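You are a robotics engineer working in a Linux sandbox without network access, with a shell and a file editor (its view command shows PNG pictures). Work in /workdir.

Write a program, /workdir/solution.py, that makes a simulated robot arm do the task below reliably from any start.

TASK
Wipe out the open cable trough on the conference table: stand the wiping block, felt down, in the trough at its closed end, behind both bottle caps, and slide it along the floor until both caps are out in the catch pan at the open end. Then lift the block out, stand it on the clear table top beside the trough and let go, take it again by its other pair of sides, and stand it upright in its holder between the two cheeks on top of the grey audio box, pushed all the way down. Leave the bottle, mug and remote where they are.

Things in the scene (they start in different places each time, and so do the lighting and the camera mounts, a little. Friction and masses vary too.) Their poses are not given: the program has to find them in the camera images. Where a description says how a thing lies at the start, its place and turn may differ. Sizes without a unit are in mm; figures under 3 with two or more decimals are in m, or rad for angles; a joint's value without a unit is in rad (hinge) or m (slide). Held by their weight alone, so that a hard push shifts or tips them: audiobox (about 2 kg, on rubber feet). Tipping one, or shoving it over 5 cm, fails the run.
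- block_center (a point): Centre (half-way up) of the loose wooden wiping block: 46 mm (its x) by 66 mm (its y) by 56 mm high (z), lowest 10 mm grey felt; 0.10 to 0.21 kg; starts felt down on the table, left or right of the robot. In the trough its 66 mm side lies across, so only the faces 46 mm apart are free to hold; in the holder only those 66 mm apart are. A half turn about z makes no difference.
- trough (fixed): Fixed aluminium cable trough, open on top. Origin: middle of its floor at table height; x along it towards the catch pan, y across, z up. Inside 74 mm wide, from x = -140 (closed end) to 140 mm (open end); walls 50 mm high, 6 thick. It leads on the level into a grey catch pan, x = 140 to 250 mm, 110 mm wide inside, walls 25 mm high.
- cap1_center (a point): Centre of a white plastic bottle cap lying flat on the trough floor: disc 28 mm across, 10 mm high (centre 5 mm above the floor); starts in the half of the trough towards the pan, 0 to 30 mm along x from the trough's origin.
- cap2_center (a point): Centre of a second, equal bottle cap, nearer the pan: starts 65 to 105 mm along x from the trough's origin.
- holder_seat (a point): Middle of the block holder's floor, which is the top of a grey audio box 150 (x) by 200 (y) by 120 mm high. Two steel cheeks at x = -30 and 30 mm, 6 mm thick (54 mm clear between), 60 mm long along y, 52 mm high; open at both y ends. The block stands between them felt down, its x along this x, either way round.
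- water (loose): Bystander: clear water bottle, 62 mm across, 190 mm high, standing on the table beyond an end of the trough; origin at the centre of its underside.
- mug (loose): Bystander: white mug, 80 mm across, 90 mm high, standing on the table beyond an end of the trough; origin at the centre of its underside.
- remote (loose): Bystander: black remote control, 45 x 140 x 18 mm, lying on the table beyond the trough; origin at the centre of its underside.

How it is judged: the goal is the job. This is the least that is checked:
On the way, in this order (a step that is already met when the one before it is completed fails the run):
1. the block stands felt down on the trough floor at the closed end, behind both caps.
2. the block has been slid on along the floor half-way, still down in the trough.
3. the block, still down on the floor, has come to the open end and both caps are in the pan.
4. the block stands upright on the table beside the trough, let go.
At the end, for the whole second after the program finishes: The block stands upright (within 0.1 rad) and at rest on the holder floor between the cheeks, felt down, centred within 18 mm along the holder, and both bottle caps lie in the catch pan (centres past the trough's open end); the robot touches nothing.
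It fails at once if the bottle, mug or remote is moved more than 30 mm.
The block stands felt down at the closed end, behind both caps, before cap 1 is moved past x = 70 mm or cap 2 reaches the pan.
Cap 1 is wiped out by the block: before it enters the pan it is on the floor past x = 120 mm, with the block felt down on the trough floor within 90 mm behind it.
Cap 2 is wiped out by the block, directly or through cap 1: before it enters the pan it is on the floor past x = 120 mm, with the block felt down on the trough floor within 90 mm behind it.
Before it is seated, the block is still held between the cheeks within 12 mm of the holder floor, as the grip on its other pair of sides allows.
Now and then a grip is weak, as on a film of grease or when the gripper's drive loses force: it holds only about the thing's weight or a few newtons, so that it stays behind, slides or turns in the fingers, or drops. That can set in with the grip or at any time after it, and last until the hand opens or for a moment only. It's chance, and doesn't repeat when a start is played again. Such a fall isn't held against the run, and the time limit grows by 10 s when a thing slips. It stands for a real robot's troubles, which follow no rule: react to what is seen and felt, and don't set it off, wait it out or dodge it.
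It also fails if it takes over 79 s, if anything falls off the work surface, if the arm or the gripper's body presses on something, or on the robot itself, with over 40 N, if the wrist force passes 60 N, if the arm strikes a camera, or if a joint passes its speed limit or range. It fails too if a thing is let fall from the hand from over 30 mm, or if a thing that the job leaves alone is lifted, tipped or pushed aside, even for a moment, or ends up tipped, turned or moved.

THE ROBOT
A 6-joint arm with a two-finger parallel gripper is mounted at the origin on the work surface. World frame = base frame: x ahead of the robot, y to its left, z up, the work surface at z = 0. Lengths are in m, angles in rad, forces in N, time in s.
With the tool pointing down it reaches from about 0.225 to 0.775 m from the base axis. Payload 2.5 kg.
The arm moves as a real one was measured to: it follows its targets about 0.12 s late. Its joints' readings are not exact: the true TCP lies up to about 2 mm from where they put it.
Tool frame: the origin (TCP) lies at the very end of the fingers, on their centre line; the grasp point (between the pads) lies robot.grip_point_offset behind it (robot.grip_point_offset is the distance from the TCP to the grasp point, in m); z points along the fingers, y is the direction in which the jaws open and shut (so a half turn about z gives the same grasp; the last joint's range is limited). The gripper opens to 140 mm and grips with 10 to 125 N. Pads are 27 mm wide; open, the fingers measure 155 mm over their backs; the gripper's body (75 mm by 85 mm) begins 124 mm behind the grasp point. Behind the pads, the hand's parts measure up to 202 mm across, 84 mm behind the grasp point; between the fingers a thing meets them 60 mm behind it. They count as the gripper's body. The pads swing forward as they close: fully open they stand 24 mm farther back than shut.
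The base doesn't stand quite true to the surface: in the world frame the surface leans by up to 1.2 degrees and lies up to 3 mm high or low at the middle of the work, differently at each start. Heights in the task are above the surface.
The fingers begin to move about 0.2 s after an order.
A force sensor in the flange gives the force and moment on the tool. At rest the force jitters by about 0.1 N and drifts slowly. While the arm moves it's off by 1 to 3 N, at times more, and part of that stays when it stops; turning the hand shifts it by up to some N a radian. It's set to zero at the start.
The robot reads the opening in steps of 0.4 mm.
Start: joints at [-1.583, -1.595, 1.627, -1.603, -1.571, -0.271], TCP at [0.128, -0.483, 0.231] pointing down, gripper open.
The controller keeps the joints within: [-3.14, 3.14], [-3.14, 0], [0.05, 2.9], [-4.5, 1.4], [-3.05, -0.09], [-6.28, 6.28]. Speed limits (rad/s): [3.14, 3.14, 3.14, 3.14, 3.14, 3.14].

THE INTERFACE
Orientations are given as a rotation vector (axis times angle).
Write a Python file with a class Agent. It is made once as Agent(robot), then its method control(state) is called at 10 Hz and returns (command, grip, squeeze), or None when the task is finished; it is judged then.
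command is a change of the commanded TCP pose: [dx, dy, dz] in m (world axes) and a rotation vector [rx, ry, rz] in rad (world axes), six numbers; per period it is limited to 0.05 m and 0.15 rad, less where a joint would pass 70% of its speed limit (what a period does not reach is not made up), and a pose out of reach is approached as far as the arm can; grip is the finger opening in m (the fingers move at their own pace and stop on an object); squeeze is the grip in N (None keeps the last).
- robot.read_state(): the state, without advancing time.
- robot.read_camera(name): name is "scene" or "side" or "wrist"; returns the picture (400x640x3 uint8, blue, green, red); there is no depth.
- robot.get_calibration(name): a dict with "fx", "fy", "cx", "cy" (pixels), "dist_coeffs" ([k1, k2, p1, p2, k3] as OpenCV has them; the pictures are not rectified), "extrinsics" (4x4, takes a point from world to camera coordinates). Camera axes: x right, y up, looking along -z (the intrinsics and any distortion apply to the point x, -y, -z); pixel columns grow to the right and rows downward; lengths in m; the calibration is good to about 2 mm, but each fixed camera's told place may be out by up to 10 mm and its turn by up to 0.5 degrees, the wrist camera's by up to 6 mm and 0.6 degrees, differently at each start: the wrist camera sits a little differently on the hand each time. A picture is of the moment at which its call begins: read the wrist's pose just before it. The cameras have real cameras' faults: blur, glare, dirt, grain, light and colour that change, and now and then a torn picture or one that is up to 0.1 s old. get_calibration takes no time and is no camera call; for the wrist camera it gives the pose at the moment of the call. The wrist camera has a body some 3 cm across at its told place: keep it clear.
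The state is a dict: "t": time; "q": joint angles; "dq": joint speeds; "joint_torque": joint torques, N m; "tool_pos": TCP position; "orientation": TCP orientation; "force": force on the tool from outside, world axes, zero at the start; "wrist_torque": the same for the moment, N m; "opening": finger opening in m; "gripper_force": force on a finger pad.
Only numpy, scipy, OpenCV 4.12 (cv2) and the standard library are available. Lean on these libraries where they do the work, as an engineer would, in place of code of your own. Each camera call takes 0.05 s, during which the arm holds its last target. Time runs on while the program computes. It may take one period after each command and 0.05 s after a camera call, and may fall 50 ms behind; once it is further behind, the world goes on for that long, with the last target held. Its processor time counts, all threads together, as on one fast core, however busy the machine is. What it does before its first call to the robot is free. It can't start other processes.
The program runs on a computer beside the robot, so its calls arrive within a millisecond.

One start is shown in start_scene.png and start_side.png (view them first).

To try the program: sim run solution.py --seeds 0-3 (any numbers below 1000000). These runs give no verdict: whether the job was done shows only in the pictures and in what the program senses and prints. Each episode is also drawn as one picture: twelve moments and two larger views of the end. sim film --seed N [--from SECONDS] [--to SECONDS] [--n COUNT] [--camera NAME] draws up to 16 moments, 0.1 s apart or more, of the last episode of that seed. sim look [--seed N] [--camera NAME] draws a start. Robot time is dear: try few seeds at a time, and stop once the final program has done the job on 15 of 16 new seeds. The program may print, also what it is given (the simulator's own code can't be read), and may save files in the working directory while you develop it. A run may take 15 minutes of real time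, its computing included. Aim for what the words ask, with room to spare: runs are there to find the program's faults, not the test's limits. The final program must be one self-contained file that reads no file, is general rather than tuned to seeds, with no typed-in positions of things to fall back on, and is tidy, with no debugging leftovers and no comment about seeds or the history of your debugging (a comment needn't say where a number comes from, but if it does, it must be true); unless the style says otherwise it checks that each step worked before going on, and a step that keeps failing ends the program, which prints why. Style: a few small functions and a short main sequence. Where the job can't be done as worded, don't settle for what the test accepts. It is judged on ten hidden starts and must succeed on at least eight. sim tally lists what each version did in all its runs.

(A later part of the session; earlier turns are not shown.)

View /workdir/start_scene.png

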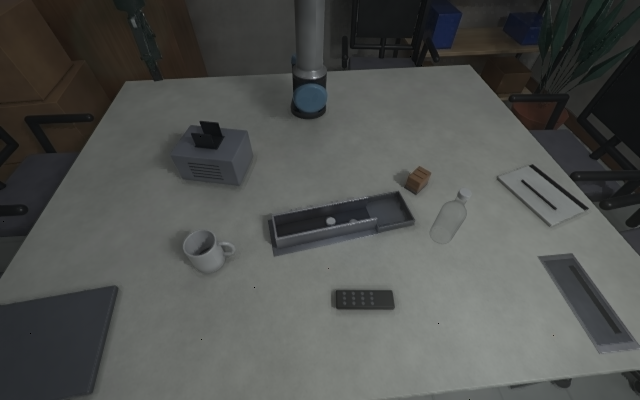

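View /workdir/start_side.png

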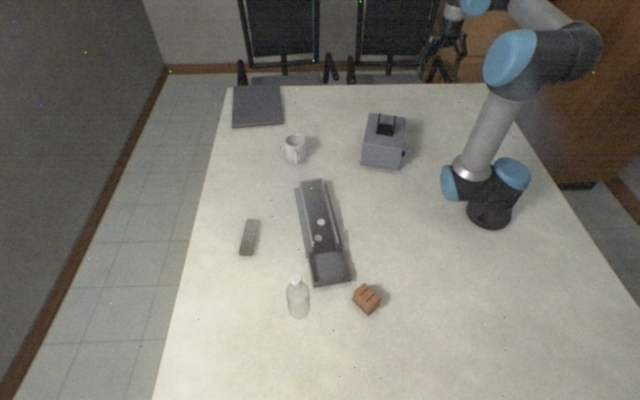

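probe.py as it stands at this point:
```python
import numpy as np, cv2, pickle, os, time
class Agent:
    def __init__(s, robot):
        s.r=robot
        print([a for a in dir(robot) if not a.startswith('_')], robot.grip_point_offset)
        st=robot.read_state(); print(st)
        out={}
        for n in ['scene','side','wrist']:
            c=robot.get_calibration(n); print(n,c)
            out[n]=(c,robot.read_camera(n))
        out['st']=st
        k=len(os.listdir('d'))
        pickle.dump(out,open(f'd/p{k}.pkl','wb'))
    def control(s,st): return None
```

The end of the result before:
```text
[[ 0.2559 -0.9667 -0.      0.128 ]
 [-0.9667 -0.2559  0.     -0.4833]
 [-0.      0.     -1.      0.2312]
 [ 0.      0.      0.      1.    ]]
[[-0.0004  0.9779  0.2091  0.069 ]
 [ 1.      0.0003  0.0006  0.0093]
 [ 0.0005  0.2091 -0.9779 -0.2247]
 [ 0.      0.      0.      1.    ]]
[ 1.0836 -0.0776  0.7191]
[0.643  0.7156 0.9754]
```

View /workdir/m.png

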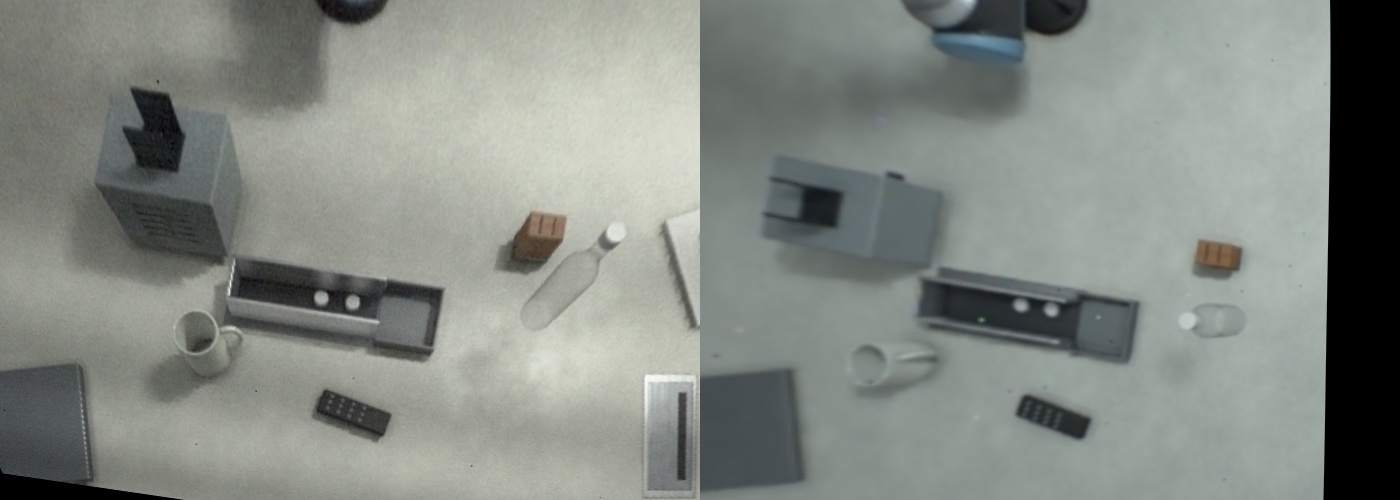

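```bash
cd /workdir; rm d/*; cat > probe.py <<'E'
import pickle, os
class Agent:
    def __init__(s, robot):
        out={n:(robot.get_calibration(n),[robot.read_camera(n) for _ in range(3)]) for n in ['scene','side']}
        k=len(os.listdir('d'))
        pickle.dump(out,open(f'd/p{k}.pkl','wb')); print(k)
    def control(s,st): return None
E
for s in $(seq 0 15); do sim run probe.py --seeds $s | tr '\n' ' '| cut -c1-30; echo; done; ls d
python3 -c "
import cv2,numpy as np,pickle
for n in ['scene','side']:
  a=[pickle.load(open(f'd/p{i}.pkl','rb'))[n][1][0][60:360,100:580] for i in range(16)]
  cv2.imwrite(n+'.png',np.vstack([np.hstack(a[i:i+4]) for i in (0,4,8,12)]))"
```

View /workdir/scene.png

View /workdir/side.png

```text
seed 0: ran (1.6 s)   peaks (f

seed 1: ran (1.6 s)   peaks (f

seed 2: ran (1.6 s)   peaks (f

seed 3: ran (1.6 s)   peaks (f

seed 4: ran (1.6 s)   peaks (f

seed 5: ran (1.6 s)   peaks (f

seed 6: ran (1.6 s)   peaks (f

seed 7: ran (1.6 s)   peaks (f

seed 8: ran (1.6 s)   peaks (f

seed 9: ran (1.6 s)   peaks (f

seed 10: ran (1.6 s)   peaks (

seed 11: ran (1.6 s)   peaks (

seed 12: ran (1.6 s)   peaks (

seed 13: ran (1.6 s)   peaks (

seed 14: ran (1.6 s)   peaks (

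seed 15: ran (1.6 s)   peaks (

p0.pkl
p1.pkl
p10.pkl
p11.pkl
p12.pkl
p13.pkl
p14.pkl
p15.pkl
p2.pkl
p3.pkl
p4.pkl
p5.pkl
p6.pkl
p7.pkl
p8.pkl
p9.pkl
```

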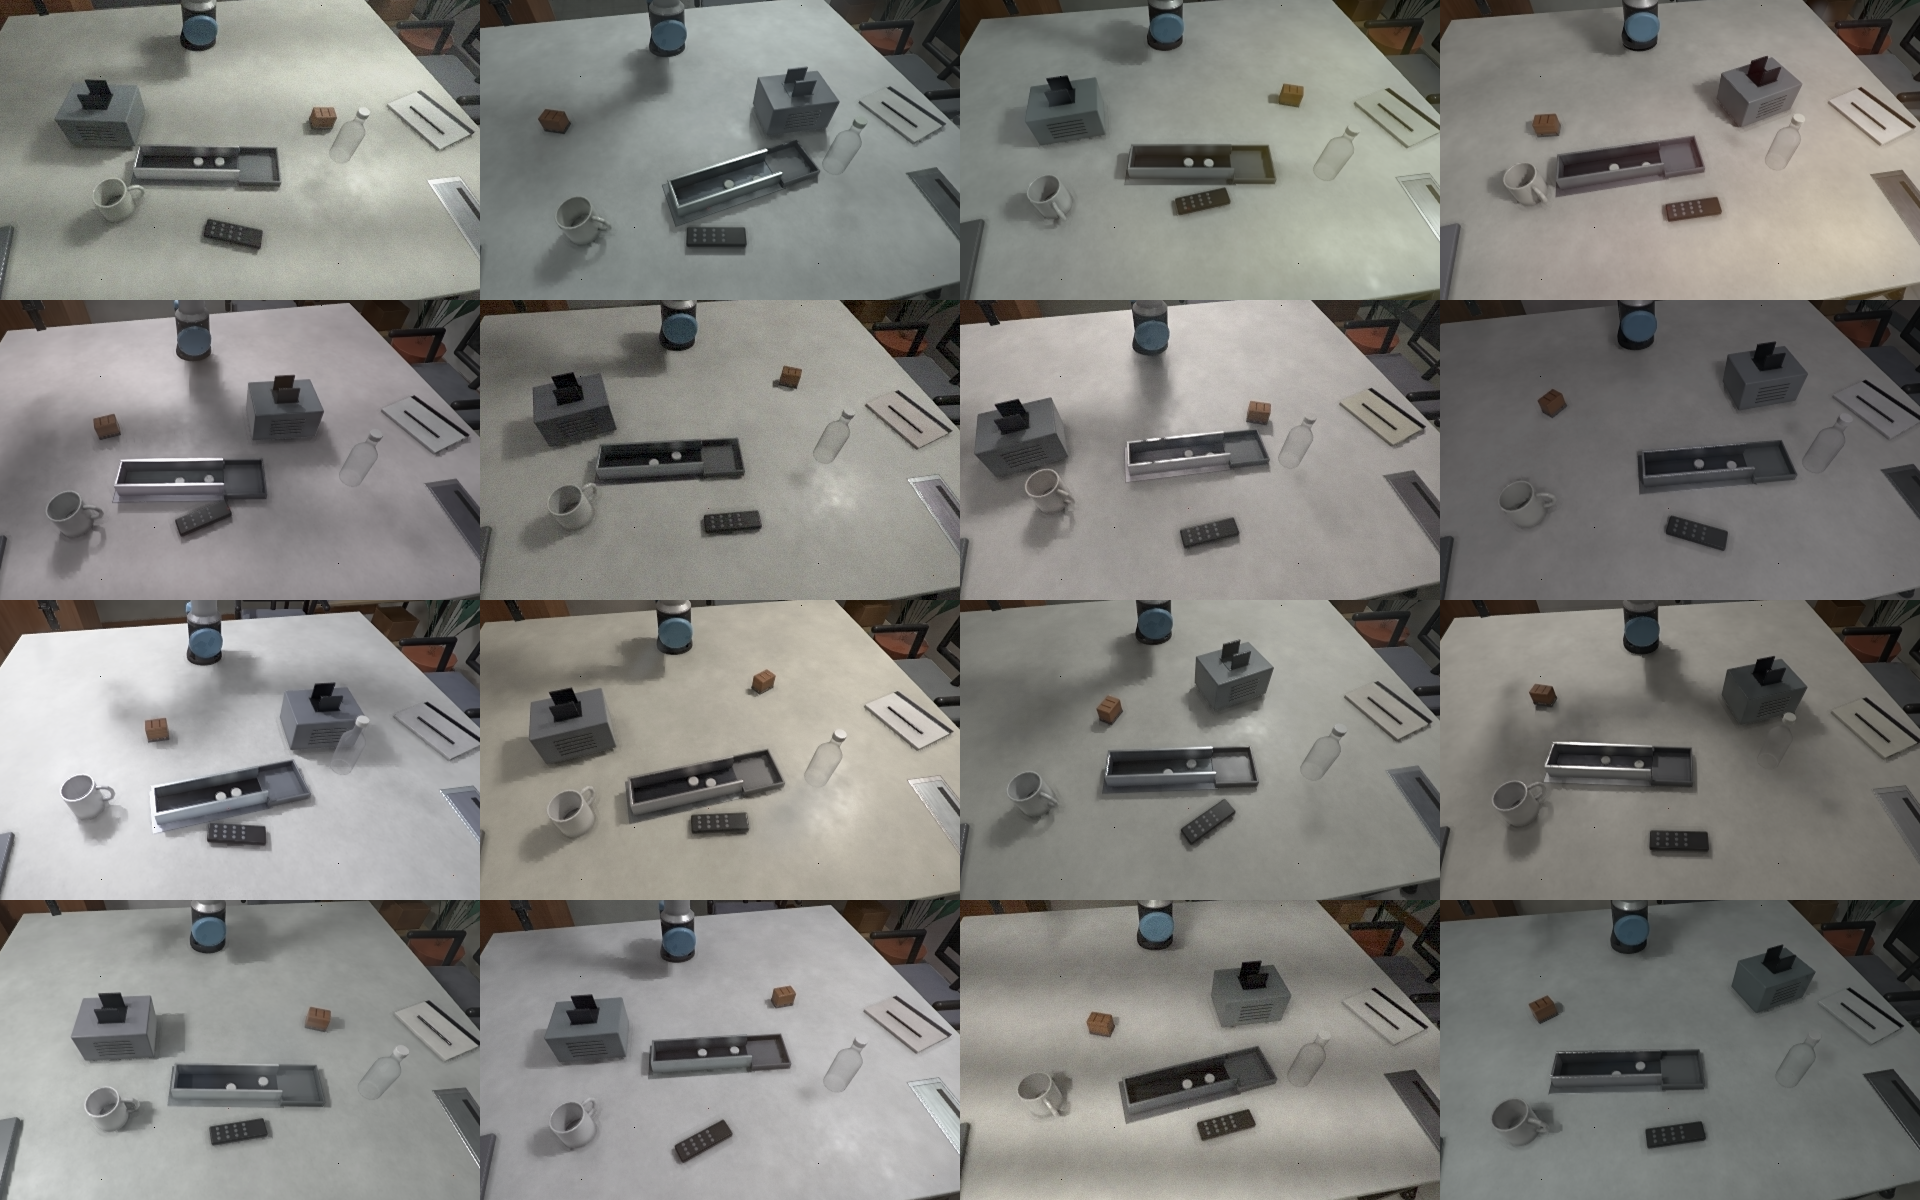

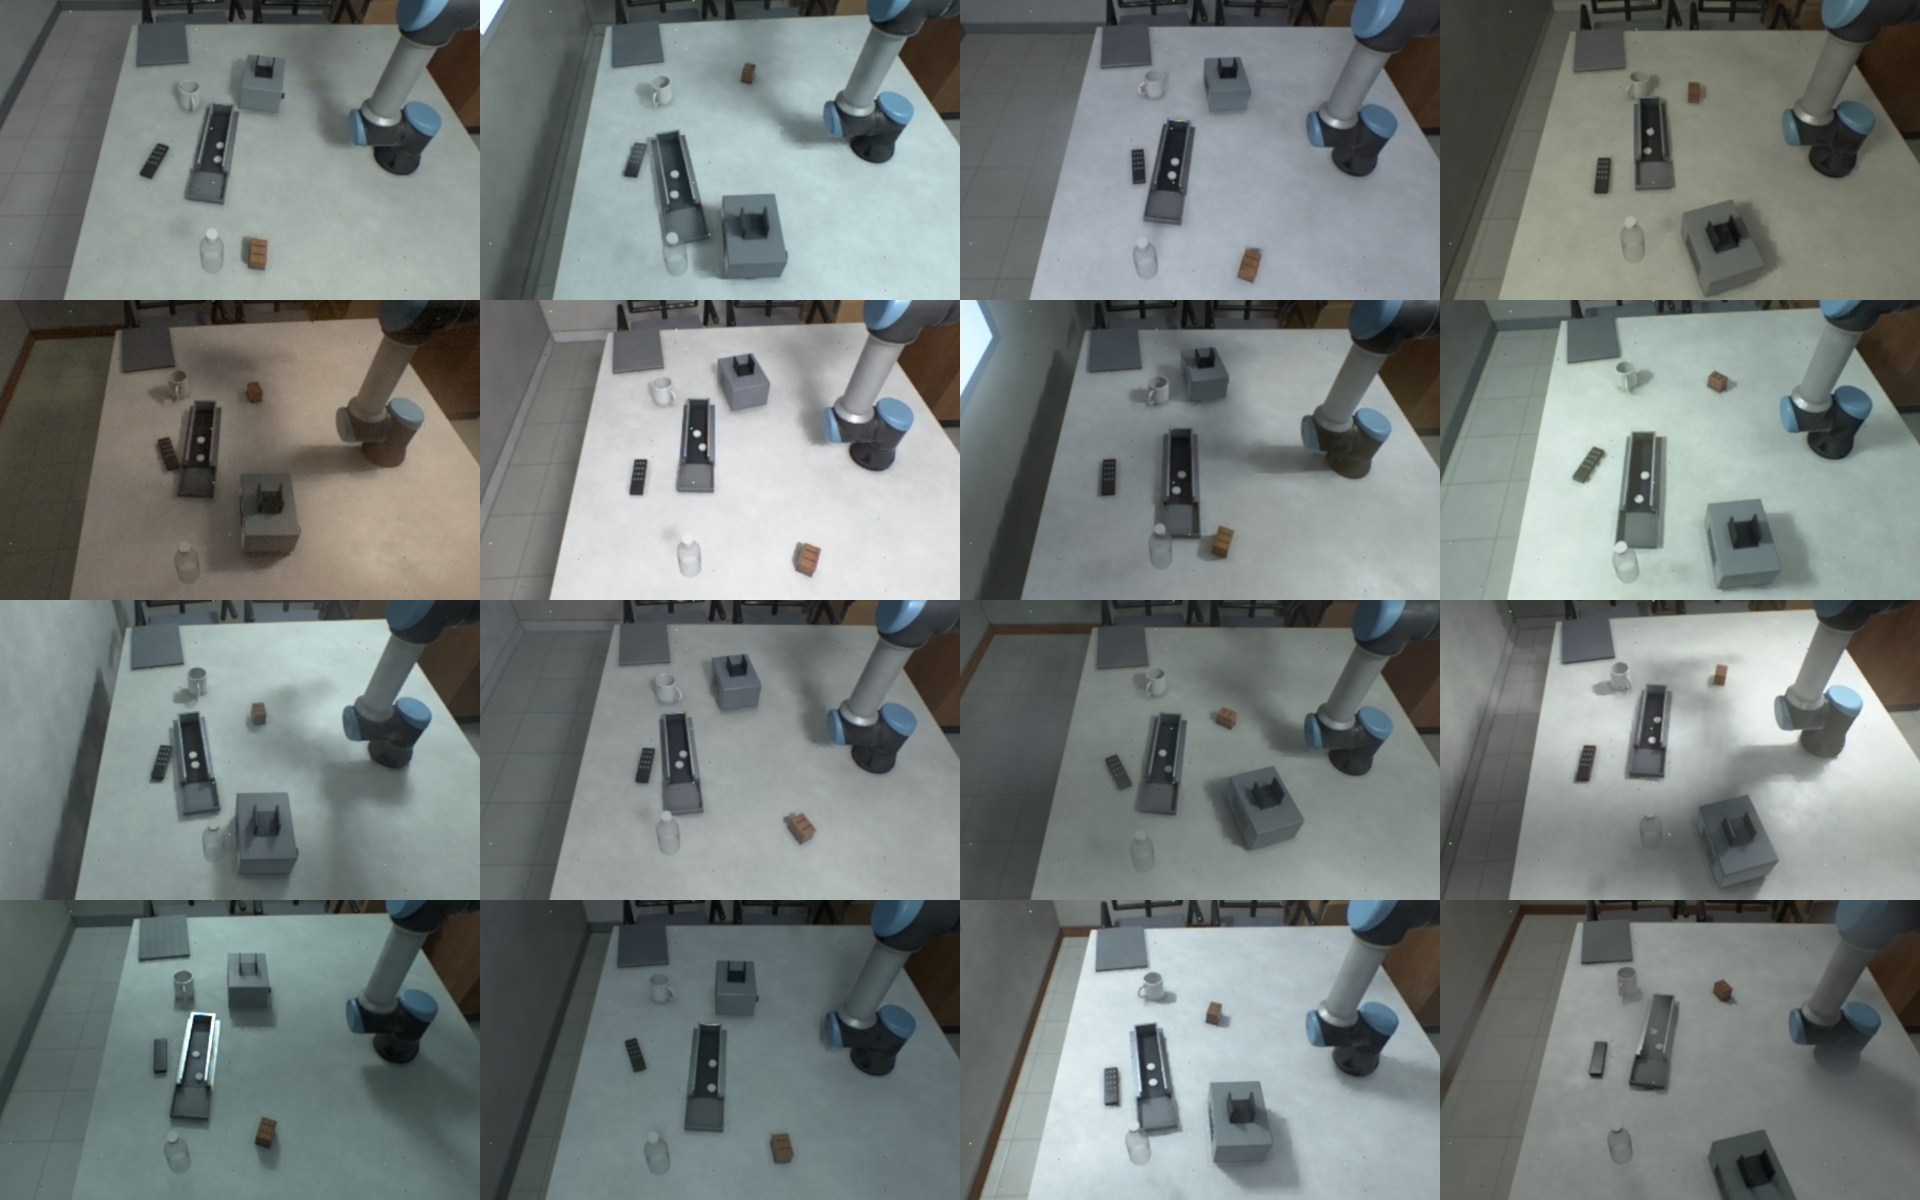

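```bash
cd /workdir; cat > co.py <<'E'
import numpy as np, cv2
from scipy.spatial.transform import Rotation
class View:
    def __init__(s, cal, img):
        s.img=img; s.K=np.array([[cal['fx'],0,cal['cx']],[0,cal['fy'],cal['cy']],[0,0,1.]]); s.d=np.array(cal['dist_coeffs'],float)
        s.E=np.diag([1.,-1,-1,1])@cal['extrinsics']
    def project(s,P):
        p=P@s.E[:3,:3].T+s.E[:3,3]
        x,y=p[...,0]/p[...,2],p[...,1]/p[...,2]; r=x*x+y*y
        k1,k2,p1,p2,k3=s.d; g=1+r*(k1+r*(k2+r*k3))
        return np.stack([(x*g+2*p1*x*y+p2*(r+2*x*x))*s.K[0,0]+s.K[0,2],(y*g+p1*(r+2*y*y)+2*p2*x*y)*s.K[1,1]+s.K[1,2]],-1)
CELL=.004
GX,GY=np.meshgrid(np.arange(.15,.85,CELL),np.arange(-.62,.62,CELL))
def plan(v,z):
    uv=v.project(np.stack([GX,GY,0*GX+z],-1)).astype('f4')
    return cv2.remap(cv2.GaussianBlur(v.img,(0,0),.7).astype('f4'),uv,None,cv2.INTER_LINEAR,borderMode=cv2.BORDER_REPLICATE)
def field(v,z):
    g=np.log(plan(v,z).mean(2)+10)
    gx,gy=cv2.Sobel(g,-1,1,0)/8,cv2.Sobel(g,-1,0,1)/8
    n=gx*gx+gy*gy+.04**2
    return cv2.GaussianBlur(np.dstack([(gx*gx-gy*gy)/n,2*gx*gy/n]),(0,0),1)
def rect(x0,x1,y0,y1): return [(x0,y0,x1,y0),(x1,y0,x1,y1),(x1,y1,x0,y1),(x0,y1,x0,y0)]
TR={.05:rect(-.143,.14,-.04,.04),.025:rect(.14,.253,-.058,.058)}
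BX={.12:rect(-.075,.075,-.1,.1),.172:[(-.03,-.03,-.03,.03),(.03,-.03,.03,.03)]}
def search(views,model,span):
    F={z:cv2.split(sum(field(v,z) for v in views)) for z in model}
    best=(-1e9,)
    for yaw in np.arange(0,span,np.radians(5)):
        c,s=np.cos(yaw),np.sin(yaw); sc=0
        for z,segs in model.items():
            r=int(np.hypot(*np.reshape(segs,(-1,2)).T).max()/CELL)+1
            k=np.zeros((2*r+1,2*r+1,2),'f4')
            for sg in segs:
                a,b=np.reshape(sg,(2,2))@np.array([[c,s],[-s,c]])/CELL+r
                t=2*np.arctan2(*(b-a)[::-1])
                cv2.line(k,np.round(a).astype(int),np.round(b).astype(int),(-np.cos(t),-np.sin(t)))
            for i in (0,1): sc=sc+cv2.filter2D(F[z][i],-1,k[...,i],borderType=cv2.BORDER_CONSTANT)
        i=sc.argmax()
        best=max(best,(sc.flat[i],GX.flat[i],GY.flat[i],yaw))
    return best
def wood(im):
    l=np.log(im+8); w=l[...,2]-(l[...,0]+l[...,1])/2
    return w-np.median(w)
def block(views):
    w=cv2.GaussianBlur(np.min([wood(plan(v,.04)) for v in views],0),(0,0),3)
    i=w.argmax(); return w.flat[i],GX.flat[i],GY.flat[i]
if __name__=='__main__':
    import pickle,time
    out=[]
    for i in range(16):
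        o=pickle.load(open(f'd/p{i}.pkl','rb'))
        V=[View(o[n][0],np.median(o[n][1],0).astype('u1')) for n in o]
        t=time.process_time()
        a,b,c=search(V,TR,2*np.pi),search(V,BX,np.pi),block(V)
        print(i,np.round(a,3),np.round(b,3),np.round(c,3),round(time.process_time()-t,2))
        im=V[0].img.copy()
        for p,m in ((a,TR),(b,BX)):
            for z,sg in m.items():
                P=np.reshape(sg,(-1,2));P=np.c_[P,0*P[:,0]+z]@Rotation.from_euler('z',p[3]).as_matrix().T+[p[1],p[2],0]
                cv2.polylines(im,list(V[0].project(P).round().astype('i4').reshape(-1,2,2)),0,(0,255,0))
        cv2.circle(im,V[0].project(np.array([c[1],c[2],.04])).astype(int),3,(255,0,0))
        out.append(im[60:360,100:580])
    cv2.imwrite('m.png',np.vstack([np.hstack(out[i:i+4]) for i in (0,4,8,12)]))
E
python3 co.py
```

View /workdir/m.png

```text
0 [ 3.08689e+02  6.14000e-01 -8.40000e-02  1.39600e+00] [109.202   0.438  -0.308   2.967] [0.268 0.518 0.352] 1.19
1 [2.63432e+02 7.06000e-01 6.80000e-02 1.65800e+00] [212.637   0.494   0.332   0.   ] [ 0.339  0.386 -0.396] 1.13
2 [ 2.73295e+02  6.46000e-01 -4.00000e-03  1.39600e+00] [ 1.33922e+02  4.50000e-01 -3.16000e-01  8.70000e-02] [0.406 0.442 0.388] 1.17
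3 [ 2.94567e+02  6.34000e-01 -1.44000e-01  1.57100e+00] [149.867   0.45    0.336   0.262] [ 0.343  0.454 -0.336] 1.19
4 [ 3.19447e+02  6.38000e-01 -1.16000e-01  1.39600e+00] [128.533   0.478   0.236   3.054] [ 0.27   0.422 -0.316] 1.2
5 [ 3.16618e+02  6.10000e-01 -1.36000e-01  1.48400e+00] [154.227   0.426  -0.352   0.175] [0.33  0.322 0.372] 1.21
6 [2.86988e+02 6.02000e-01 1.60000e-02 1.57100e+00] [ 1.92082e+02  4.86000e-01 -4.16000e-01  1.75000e-01] [0.273 0.486 0.296] 1.19
7 [3.32698e+02 6.62000e-01 8.80000e-02 1.48400e+00] [130.598   0.398   0.368   0.   ] [ 0.343  0.354 -0.304] 1.19
8 [ 2.7022e+02  7.1800e-01 -4.8000e-02  1.6580e+00] [150.647   0.506   0.3     0.   ] [ 0.184  0.45  -0.196] 1.16
9 [ 2.84567e+02  6.98000e-01 -3.20000e-02  1.65800e+00] [119.357   0.474  -0.328   0.175] [0.299 0.33  0.292] 1.24
10 [ 2.97821e+02  6.70000e-01 -3.60000e-02  1.48400e+00] [222.072   0.374   0.232   0.262] [ 0.331  0.434 -0.168] 1.26
11 [ 3.06672e+02  6.02000e-01 -1.56000e-01  1.39600e+00] [147.086   0.418   0.356   0.175] [ 0.306  0.326 -0.344] 1.23
12 [2.94162e+02 7.02000e-01 8.00000e-03 1.48400e+00] [211.142   0.51   -0.296   0.   ] [0.317 0.498 0.324] 1.24
13 [3.42224e+02 5.78000e-01 1.60000e-02 1.48400e+00] [201.613   0.47   -0.304   3.054] [0.329 0.374 0.332] 1.22
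14 [ 3.03151e+02  7.14000e-01 -4.00000e-03  1.65800e+00] [173.975   0.458   0.256   0.   ] [ 0.291  0.486 -0.216] 1.21
15 [ 2.37086e+02  6.30000e-01 -1.24000e-01  1.39600e+00] [194.279   0.39    0.444   0.262] [ 0.368  0.37  -0.304] 1.21
```

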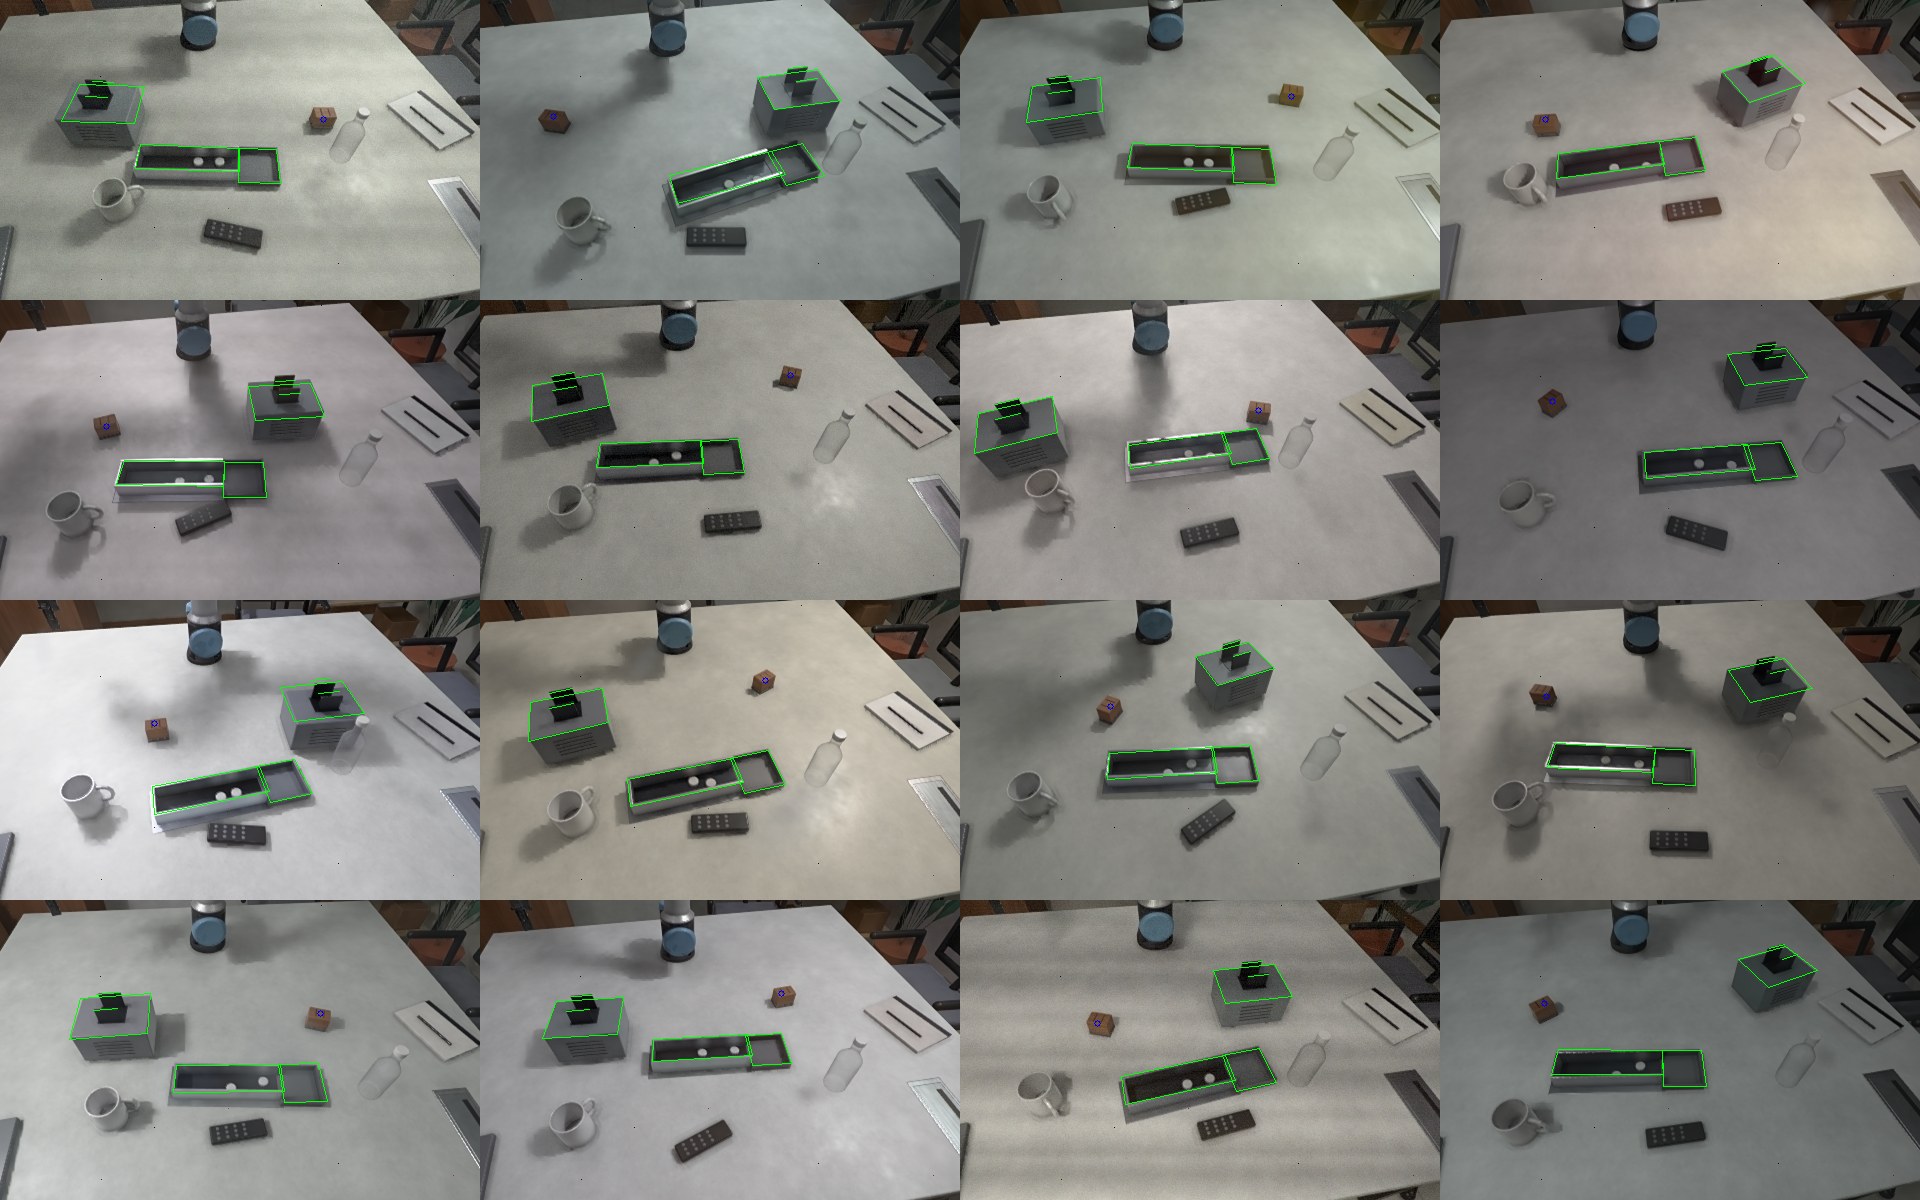

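```bash
cd /workdir; mkdir -p w; cat > mk.py <<'E'
src=open('co.py').read().split("if __name__")[0]
open('probe2.py','w').write(src+'''
import pickle,os
def down(yaw): return Rotation.from_euler('z',yaw)*Rotation.from_euler('x',np.pi)
class Agent:
    def __init__(s,r):
        s.r=r; s.st=r.read_state(); s.p=s.st['tool_pos'].copy(); s.R=Rotation.from_rotvec(s.st['orientation']); s.g=s.main(); s.out=[]
    def control(s,st):
        s.st=st
        return next(s.g,None)
    def move(s,p,yaw):
        d=np.array(p)-s.p; w=(down(yaw)*s.R.inv()).as_rotvec()
        n=int(max(np.linalg.norm(d)/.03,np.linalg.norm(w)/.09,4))+1
        for k in np.diff((1-np.cos(np.linspace(0,np.pi,n+1)))/2): yield np.r_[d*k,w*k],.14,40
        s.p=np.array(p); s.R=down(yaw)
        e=[]
        for i in range(5):
            e.append(np.linalg.norm(s.st['tool_pos']-p)*1e3); yield np.zeros(6),.14,40
        print(round(s.st['t'],1),np.round(e,1),np.round((s.st['tool_pos']-p)*1e3,2),np.round((Rotation.from_rotvec(s.st['orientation'])*s.R.inv()).as_rotvec(),4),s.st['force'].round(1),s.st['q'].round(2))
    def look(s,name):
        s.out.append((name,s.r.read_state(),s.r.get_calibration('wrist'),[s.r.read_camera('wrist') for _ in range(3)]))
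    def main(s):
        V=[View(s.r.get_calibration(n),np.median([s.r.read_camera(n) for _ in range(3)],0).astype('u1')) for n in ('scene','side')]
        a,b,c=search(V,TR,2*np.pi)[1:],search(V,BX,np.pi)[1:],block(V)[1:]
        by=(b[2]+np.pi/2)%np.pi-np.pi/2
        yield from s.move([b[0],b[1],.25],by-np.pi/2); s.look('box')
        yield from s.move([b[0],b[1],.23],by); s.look('box')
        u=np.array([np.cos(a[2]),np.sin(a[2])])
        for x in (-.06,.1)[::1 if b[1]<0 else -1]:
            yield from s.move([*(a[:2]+u*x),.21],a[2]-np.pi/2); s.look('trough')
        yield from s.move([*c,.21],a[2]-np.pi/2); s.look('block')
        yield from s.move([*c,.12],a[2]-np.pi/2); s.look('block')
        pickle.dump(((a,b,c),s.out),open('w/%d.pkl'%len(os.listdir('w')),'wb'))
''')
E
python3 mk.py; for s in 0 1 4 6 12 15; do sim run probe2.py --seeds $s; done
python3 -c "
import cv2,numpy as np,pickle
rows=[]
for i in range(6):
  o=pickle.load(open(f'w/{i}.pkl','rb'))[1]
  rows.append(np.hstack([o[k][3][0] for k in (1,2,5)]))
cv2.imwrite('m.png',np.vstack(rows[:3]));cv2.imwrite('m2.png',np.vstack(rows[3:]))"
```

View /workdir/m.png

View /workdir/m2.png

```text
seed 0: ran (12.71 s, 1.11 s of it while the program computed)
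  peaks (forces smoothed over 0.04 s; joint_speed as a share of its limit): {'wrist_N': 2.13, 'joint_speed': 0.48}
  printed:
    3.1 [11.4  2.7  0.5  0.1  0. ] [-0.01 -0.01  0.  ] [-0.      0.     -0.0001] [ 1.9 -0.6 -0.3] [-0.87 -1.51  1.49 -1.55 -1.57  0.88]
    5.6 [0.3 0.1 0.  0.  0. ] [0.01 0.01 0.01] [-0. -0. -0.] [-5.6 -2.3  0.3] [-0.87 -1.51  1.54 -1.6  -1.57 -0.69]
    7.0 [16.2  3.8  0.7  0.1  0. ] [ 0.   -0.02 -0.01] [-0.  0. -0.] [-5.9 -1.8 -0.3] [-0.45 -1.3   1.35 -1.62 -1.57 -0.28]
    8.3 [18.5  4.3  0.7  0.1  0. ] [0.01 0.01 0.02] [ 0. -0. -0.] [-5.1 -2.1 -0. ] [-0.19 -1.27  1.31 -1.61 -1.57 -0.02]
    10.1 [11.2  2.5  0.4  0.1  0. ] [ 0.01 -0.02  0.01] [-0. -0. -0.] [-5.5 -2.5  0.3] [ 0.38 -1.28  1.33 -1.61 -1.57  0.56]
    11.3 [14.   3.2  0.5  0.1  0. ] [ 0.02 -0.01  0.02] [ 0. -0. -0.] [-5.5 -2.2 -0.4] [ 0.38 -1.25  1.52 -1.84 -1.57  0.56]
seed 0 drawn, picture: /workdir/pics/film_18_0.png
1 run
seed 1: ran (15.26 s, 1.16 s of it while the program computed)
  peaks (forces smoothed over 0.04 s; joint_speed as a share of its limit): {'wrist_N': 2.18, 'joint_speed': 0.53}
  printed:
    5.0 [4.7 1.1 0.2 0.1 0. ] [0.01 0.   0.01] [-0. -0. -0.] [-1.1 -0.3  0.2] [ 0.36 -1.36  1.32 -1.53 -1.57  1.94]
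    7.4 [0.3 0.1 0.  0.  0. ] [-0.01  0.02  0.01] [ 0. -0. -0.] [1.5 4.  0.5] [ 0.36 -1.36  1.37 -1.58 -1.57  0.36]
    9.0 [14.2  3.3  0.6  0.1  0. ] [-0.    0.    0.02] [-0. -0.  0.] [0.6 5.1 0. ] [ 0.05 -1.05  0.99 -1.51 -1.57 -0.04]
    10.2 [18.3  4.1  0.6  0.1  0. ] [0.   0.02 0.  ] [ 0. -0. -0.] [ 0.9  5.  -0.2] [-0.18 -1.06  1.01 -1.52 -1.57 -0.27]
    12.7 [7.4 1.7 0.3 0.1 0. ] [-0.01  0.01 -0.  ] [ 0.  0. -0.] [1.  4.8 0.5] [-1.04 -1.46  1.54 -1.65 -1.57 -1.13]
    13.8 [14.1  3.3  0.6  0.1  0. ] [-0.02  0.01  0.01] [ 0.  0. -0.] [1.4 5.  0.1] [-1.04 -1.42  1.73 -1.88 -1.57 -1.13]
seed 1 drawn, picture: /workdir/pics/film_19_1.png
1 run
seed 4: ran (14.26 s, 1.16 s of it while the program computed)
  peaks (forces smoothed over 0.04 s; joint_speed as a share of its limit): {'wrist_N': 2.15, 'joint_speed': 0.52}
  printed:
    4.7 [5.2 1.3 0.3 0.  0. ] [ 0.01 -0.01  0.03] [-0. -0. -0.] [ 0.4  0.6 -0.1] [ 0.2  -1.51  1.5  -1.55 -1.57  1.86]
    7.1 [0.3 0.1 0.  0.  0. ] [-0.02 -0.02  0.01] [-0.     -0.     -0.0001] [ 3.6 -1.3  0.4] [ 0.2  -1.51  1.55 -1.61 -1.57  0.29]
    8.9 [11.5  2.7  0.5  0.1  0. ] [-0.01 -0.02  0.01] [-0. -0. -0.] [ 3.  -1.2 -0.3] [-0.23 -1.21  1.23 -1.59 -1.57 -0.06]
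    10.1 [18.4  4.2  0.6  0.1  0. ] [-0.01 -0.01  0.03] [-0.     -0.0001 -0.    ] [ 3.4 -0.7 -0.1] [-0.48 -1.22  1.24 -1.59 -1.57 -0.3 ]
    11.7 [13.6  3.2  0.6  0.1  0. ] [-0.01 -0.    0.  ] [-0.  0. -0.] [ 3.1 -0.2  0.2] [-0.9  -1.53  1.61 -1.66 -1.57 -0.73]
    12.8 [14.1  3.3  0.6  0.1  0. ] [ 0.   -0.01  0.02] [-0. -0.  0.] [ 3.  -0.8  0.4] [-0.9  -1.48  1.8  -1.89 -1.57 -0.73]
seed 4 drawn, picture: /workdir/pics/film_20_4.png
1 run
seed 6: ran (13.08 s, 1.18 s of it while the program computed)
  peaks (forces smoothed over 0.04 s; joint_speed as a share of its limit): {'wrist_N': 2.12, 'joint_speed': 0.43}
  printed:
    3.3 [9.9 2.3 0.4 0.1 0. ] [ 0.02  0.02 -0.  ] [ 0.     -0.      0.0001] [ 0.2 -0.1  0.3] [-0.92 -1.25  1.18 -1.5  -1.57  0.48]
    5.7 [0.3 0.1 0.  0.  0. ] [0.02 0.   0.01] [ 0. -0. -0.] [-4.7 -1.3  0.8] [-0.92 -1.25  1.23 -1.55 -1.57 -1.09]
    7.8 [9.  2.1 0.3 0.  0. ] [ 0.01  0.01 -0.02] [0. 0. 0.] [-3.6 -1.   0.2] [-0.3  -1.34  1.4  -1.63 -1.57 -0.3 ]
    9.0 [18.5  4.3  0.7  0.1  0. ] [-0.    0.02 -0.02] [0.     0.0001 0.0001] [-4.2 -1.2  0.3] [-0.03 -1.32  1.37 -1.62 -1.57 -0.03]
    10.5 [14.6  3.4  0.6  0.1  0. ] [ 0.03 -0.   -0.02] [0. 0. 0.] [-3.8 -1.4  0.5] [ 0.31 -1.42  1.5  -1.65 -1.57  0.31]
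    11.6 [14.   3.2  0.6  0.1  0. ] [ 0.02 -0.   -0.  ] [0. 0. 0.] [-4.1 -1.2  0.5] [ 0.31 -1.38  1.69 -1.87 -1.57  0.31]
seed 6 drawn, picture: /workdir/pics/film_21_6.png
1 run
seed 12: ran (13.14 s, 1.04 s of it while the program computed)
  peaks (forces smoothed over 0.04 s; joint_speed as a share of its limit): {'wrist_N': 2.16, 'joint_speed': 0.43}
  printed:
    3.3 [8.8 2.1 0.4 0.1 0. ] [-0.    0.01  0.01] [-0. -0.  0.] [-0.6 -0.  -0. ] [-0.76 -1.38  1.34 -1.54 -1.57  0.82]
    5.8 [0.3 0.1 0.  0.  0. ] [-0.   -0.01  0.01] [-0. -0. -0.] [ 0.3 -0.7  0.3] [-0.76 -1.38  1.39 -1.59 -1.57 -0.76]
    7.5 [11.5  2.6  0.5  0.1  0. ] [-0.01 -0.    0.01] [-0. -0.  0.] [-0.4 -1.   0.5] [-0.27 -1.1   1.06 -1.54 -1.57 -0.18]
    8.8 [18.4  4.1  0.6  0.1  0. ] [-0.   -0.01  0.01] [-0. -0. -0.] [ 0.3 -0.4 -0.1] [-0.04 -1.04  0.98 -1.51 -1.57  0.05]
    10.5 [11.2  2.6  0.4  0.1  0. ] [-0.   -0.    0.01] [-0. -0. -0.] [ 0.7 -0.6 -0.1] [ 0.35 -1.36  1.43 -1.63 -1.57  0.44]
    11.7 [14.1  3.2  0.6  0.1  0. ] [-0.03  0.01  0.  ] [-0.  0.  0.] [ 0.4 -0.9  0.9] [ 0.35 -1.33  1.61 -1.86 -1.57  0.44]
seed 12 drawn, picture: /workdir/pics/film_22_12.png
1 run
seed 15: ran (15.66 s, 1.16 s of it while the program computed)
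  peaks (forces smoothed over 0.04 s; joint_speed as a share of its limit): {'wrist_N': 2.14, 'joint_speed': 0.6}
  printed:
    5.3 [4.2 1.  0.2 0.  0. ] [ 0.    0.02 -0.01] [ 0. -0.  0.] [ 0.1 -0.1  0.6] [ 0.62 -1.37  1.34 -1.53 -1.57  1.93]
    7.7 [0.3 0.1 0.  0.  0. ] [0.01 0.01 0.01] [ 0. -0.  0.] [-2.7 -0.9  0.8] [ 0.62 -1.37  1.39 -1.59 -1.57  0.36]
    10.2 [7.6 1.7 0.3 0.1 0. ] [ 0.   -0.01 -0.02] [-0.  0.  0.] [-2.5  0.2  0.6] [-0.25 -1.23  1.25 -1.6  -1.57 -0.07]
    11.4 [18.4  4.2  0.7  0.1  0. ] [ 0.01 -0.   -0.  ] [-0. -0.  0.] [-1.9 -0.4  0.6] [-0.5  -1.23  1.26 -1.6  -1.57 -0.32]
    13.1 [12.4  3.   0.5  0.1  0. ] [ 0.02  0.01 -0.01] [ 0. -0.  0.] [-1.6 -0.3  0.4] [-0.97 -1.64  1.73 -1.66 -1.57 -0.8 ]
    14.2 [14.1  3.3  0.6  0.1  0. ] [-0.    0.01 -0.01] [0. 0. 0.] [-2.3 -0.2  0.3] [-0.97 -1.6   1.92 -1.89 -1.57 -0.8 ]
seed 15 drawn, picture: /workdir/pics/film_23_15.png
1 run
```

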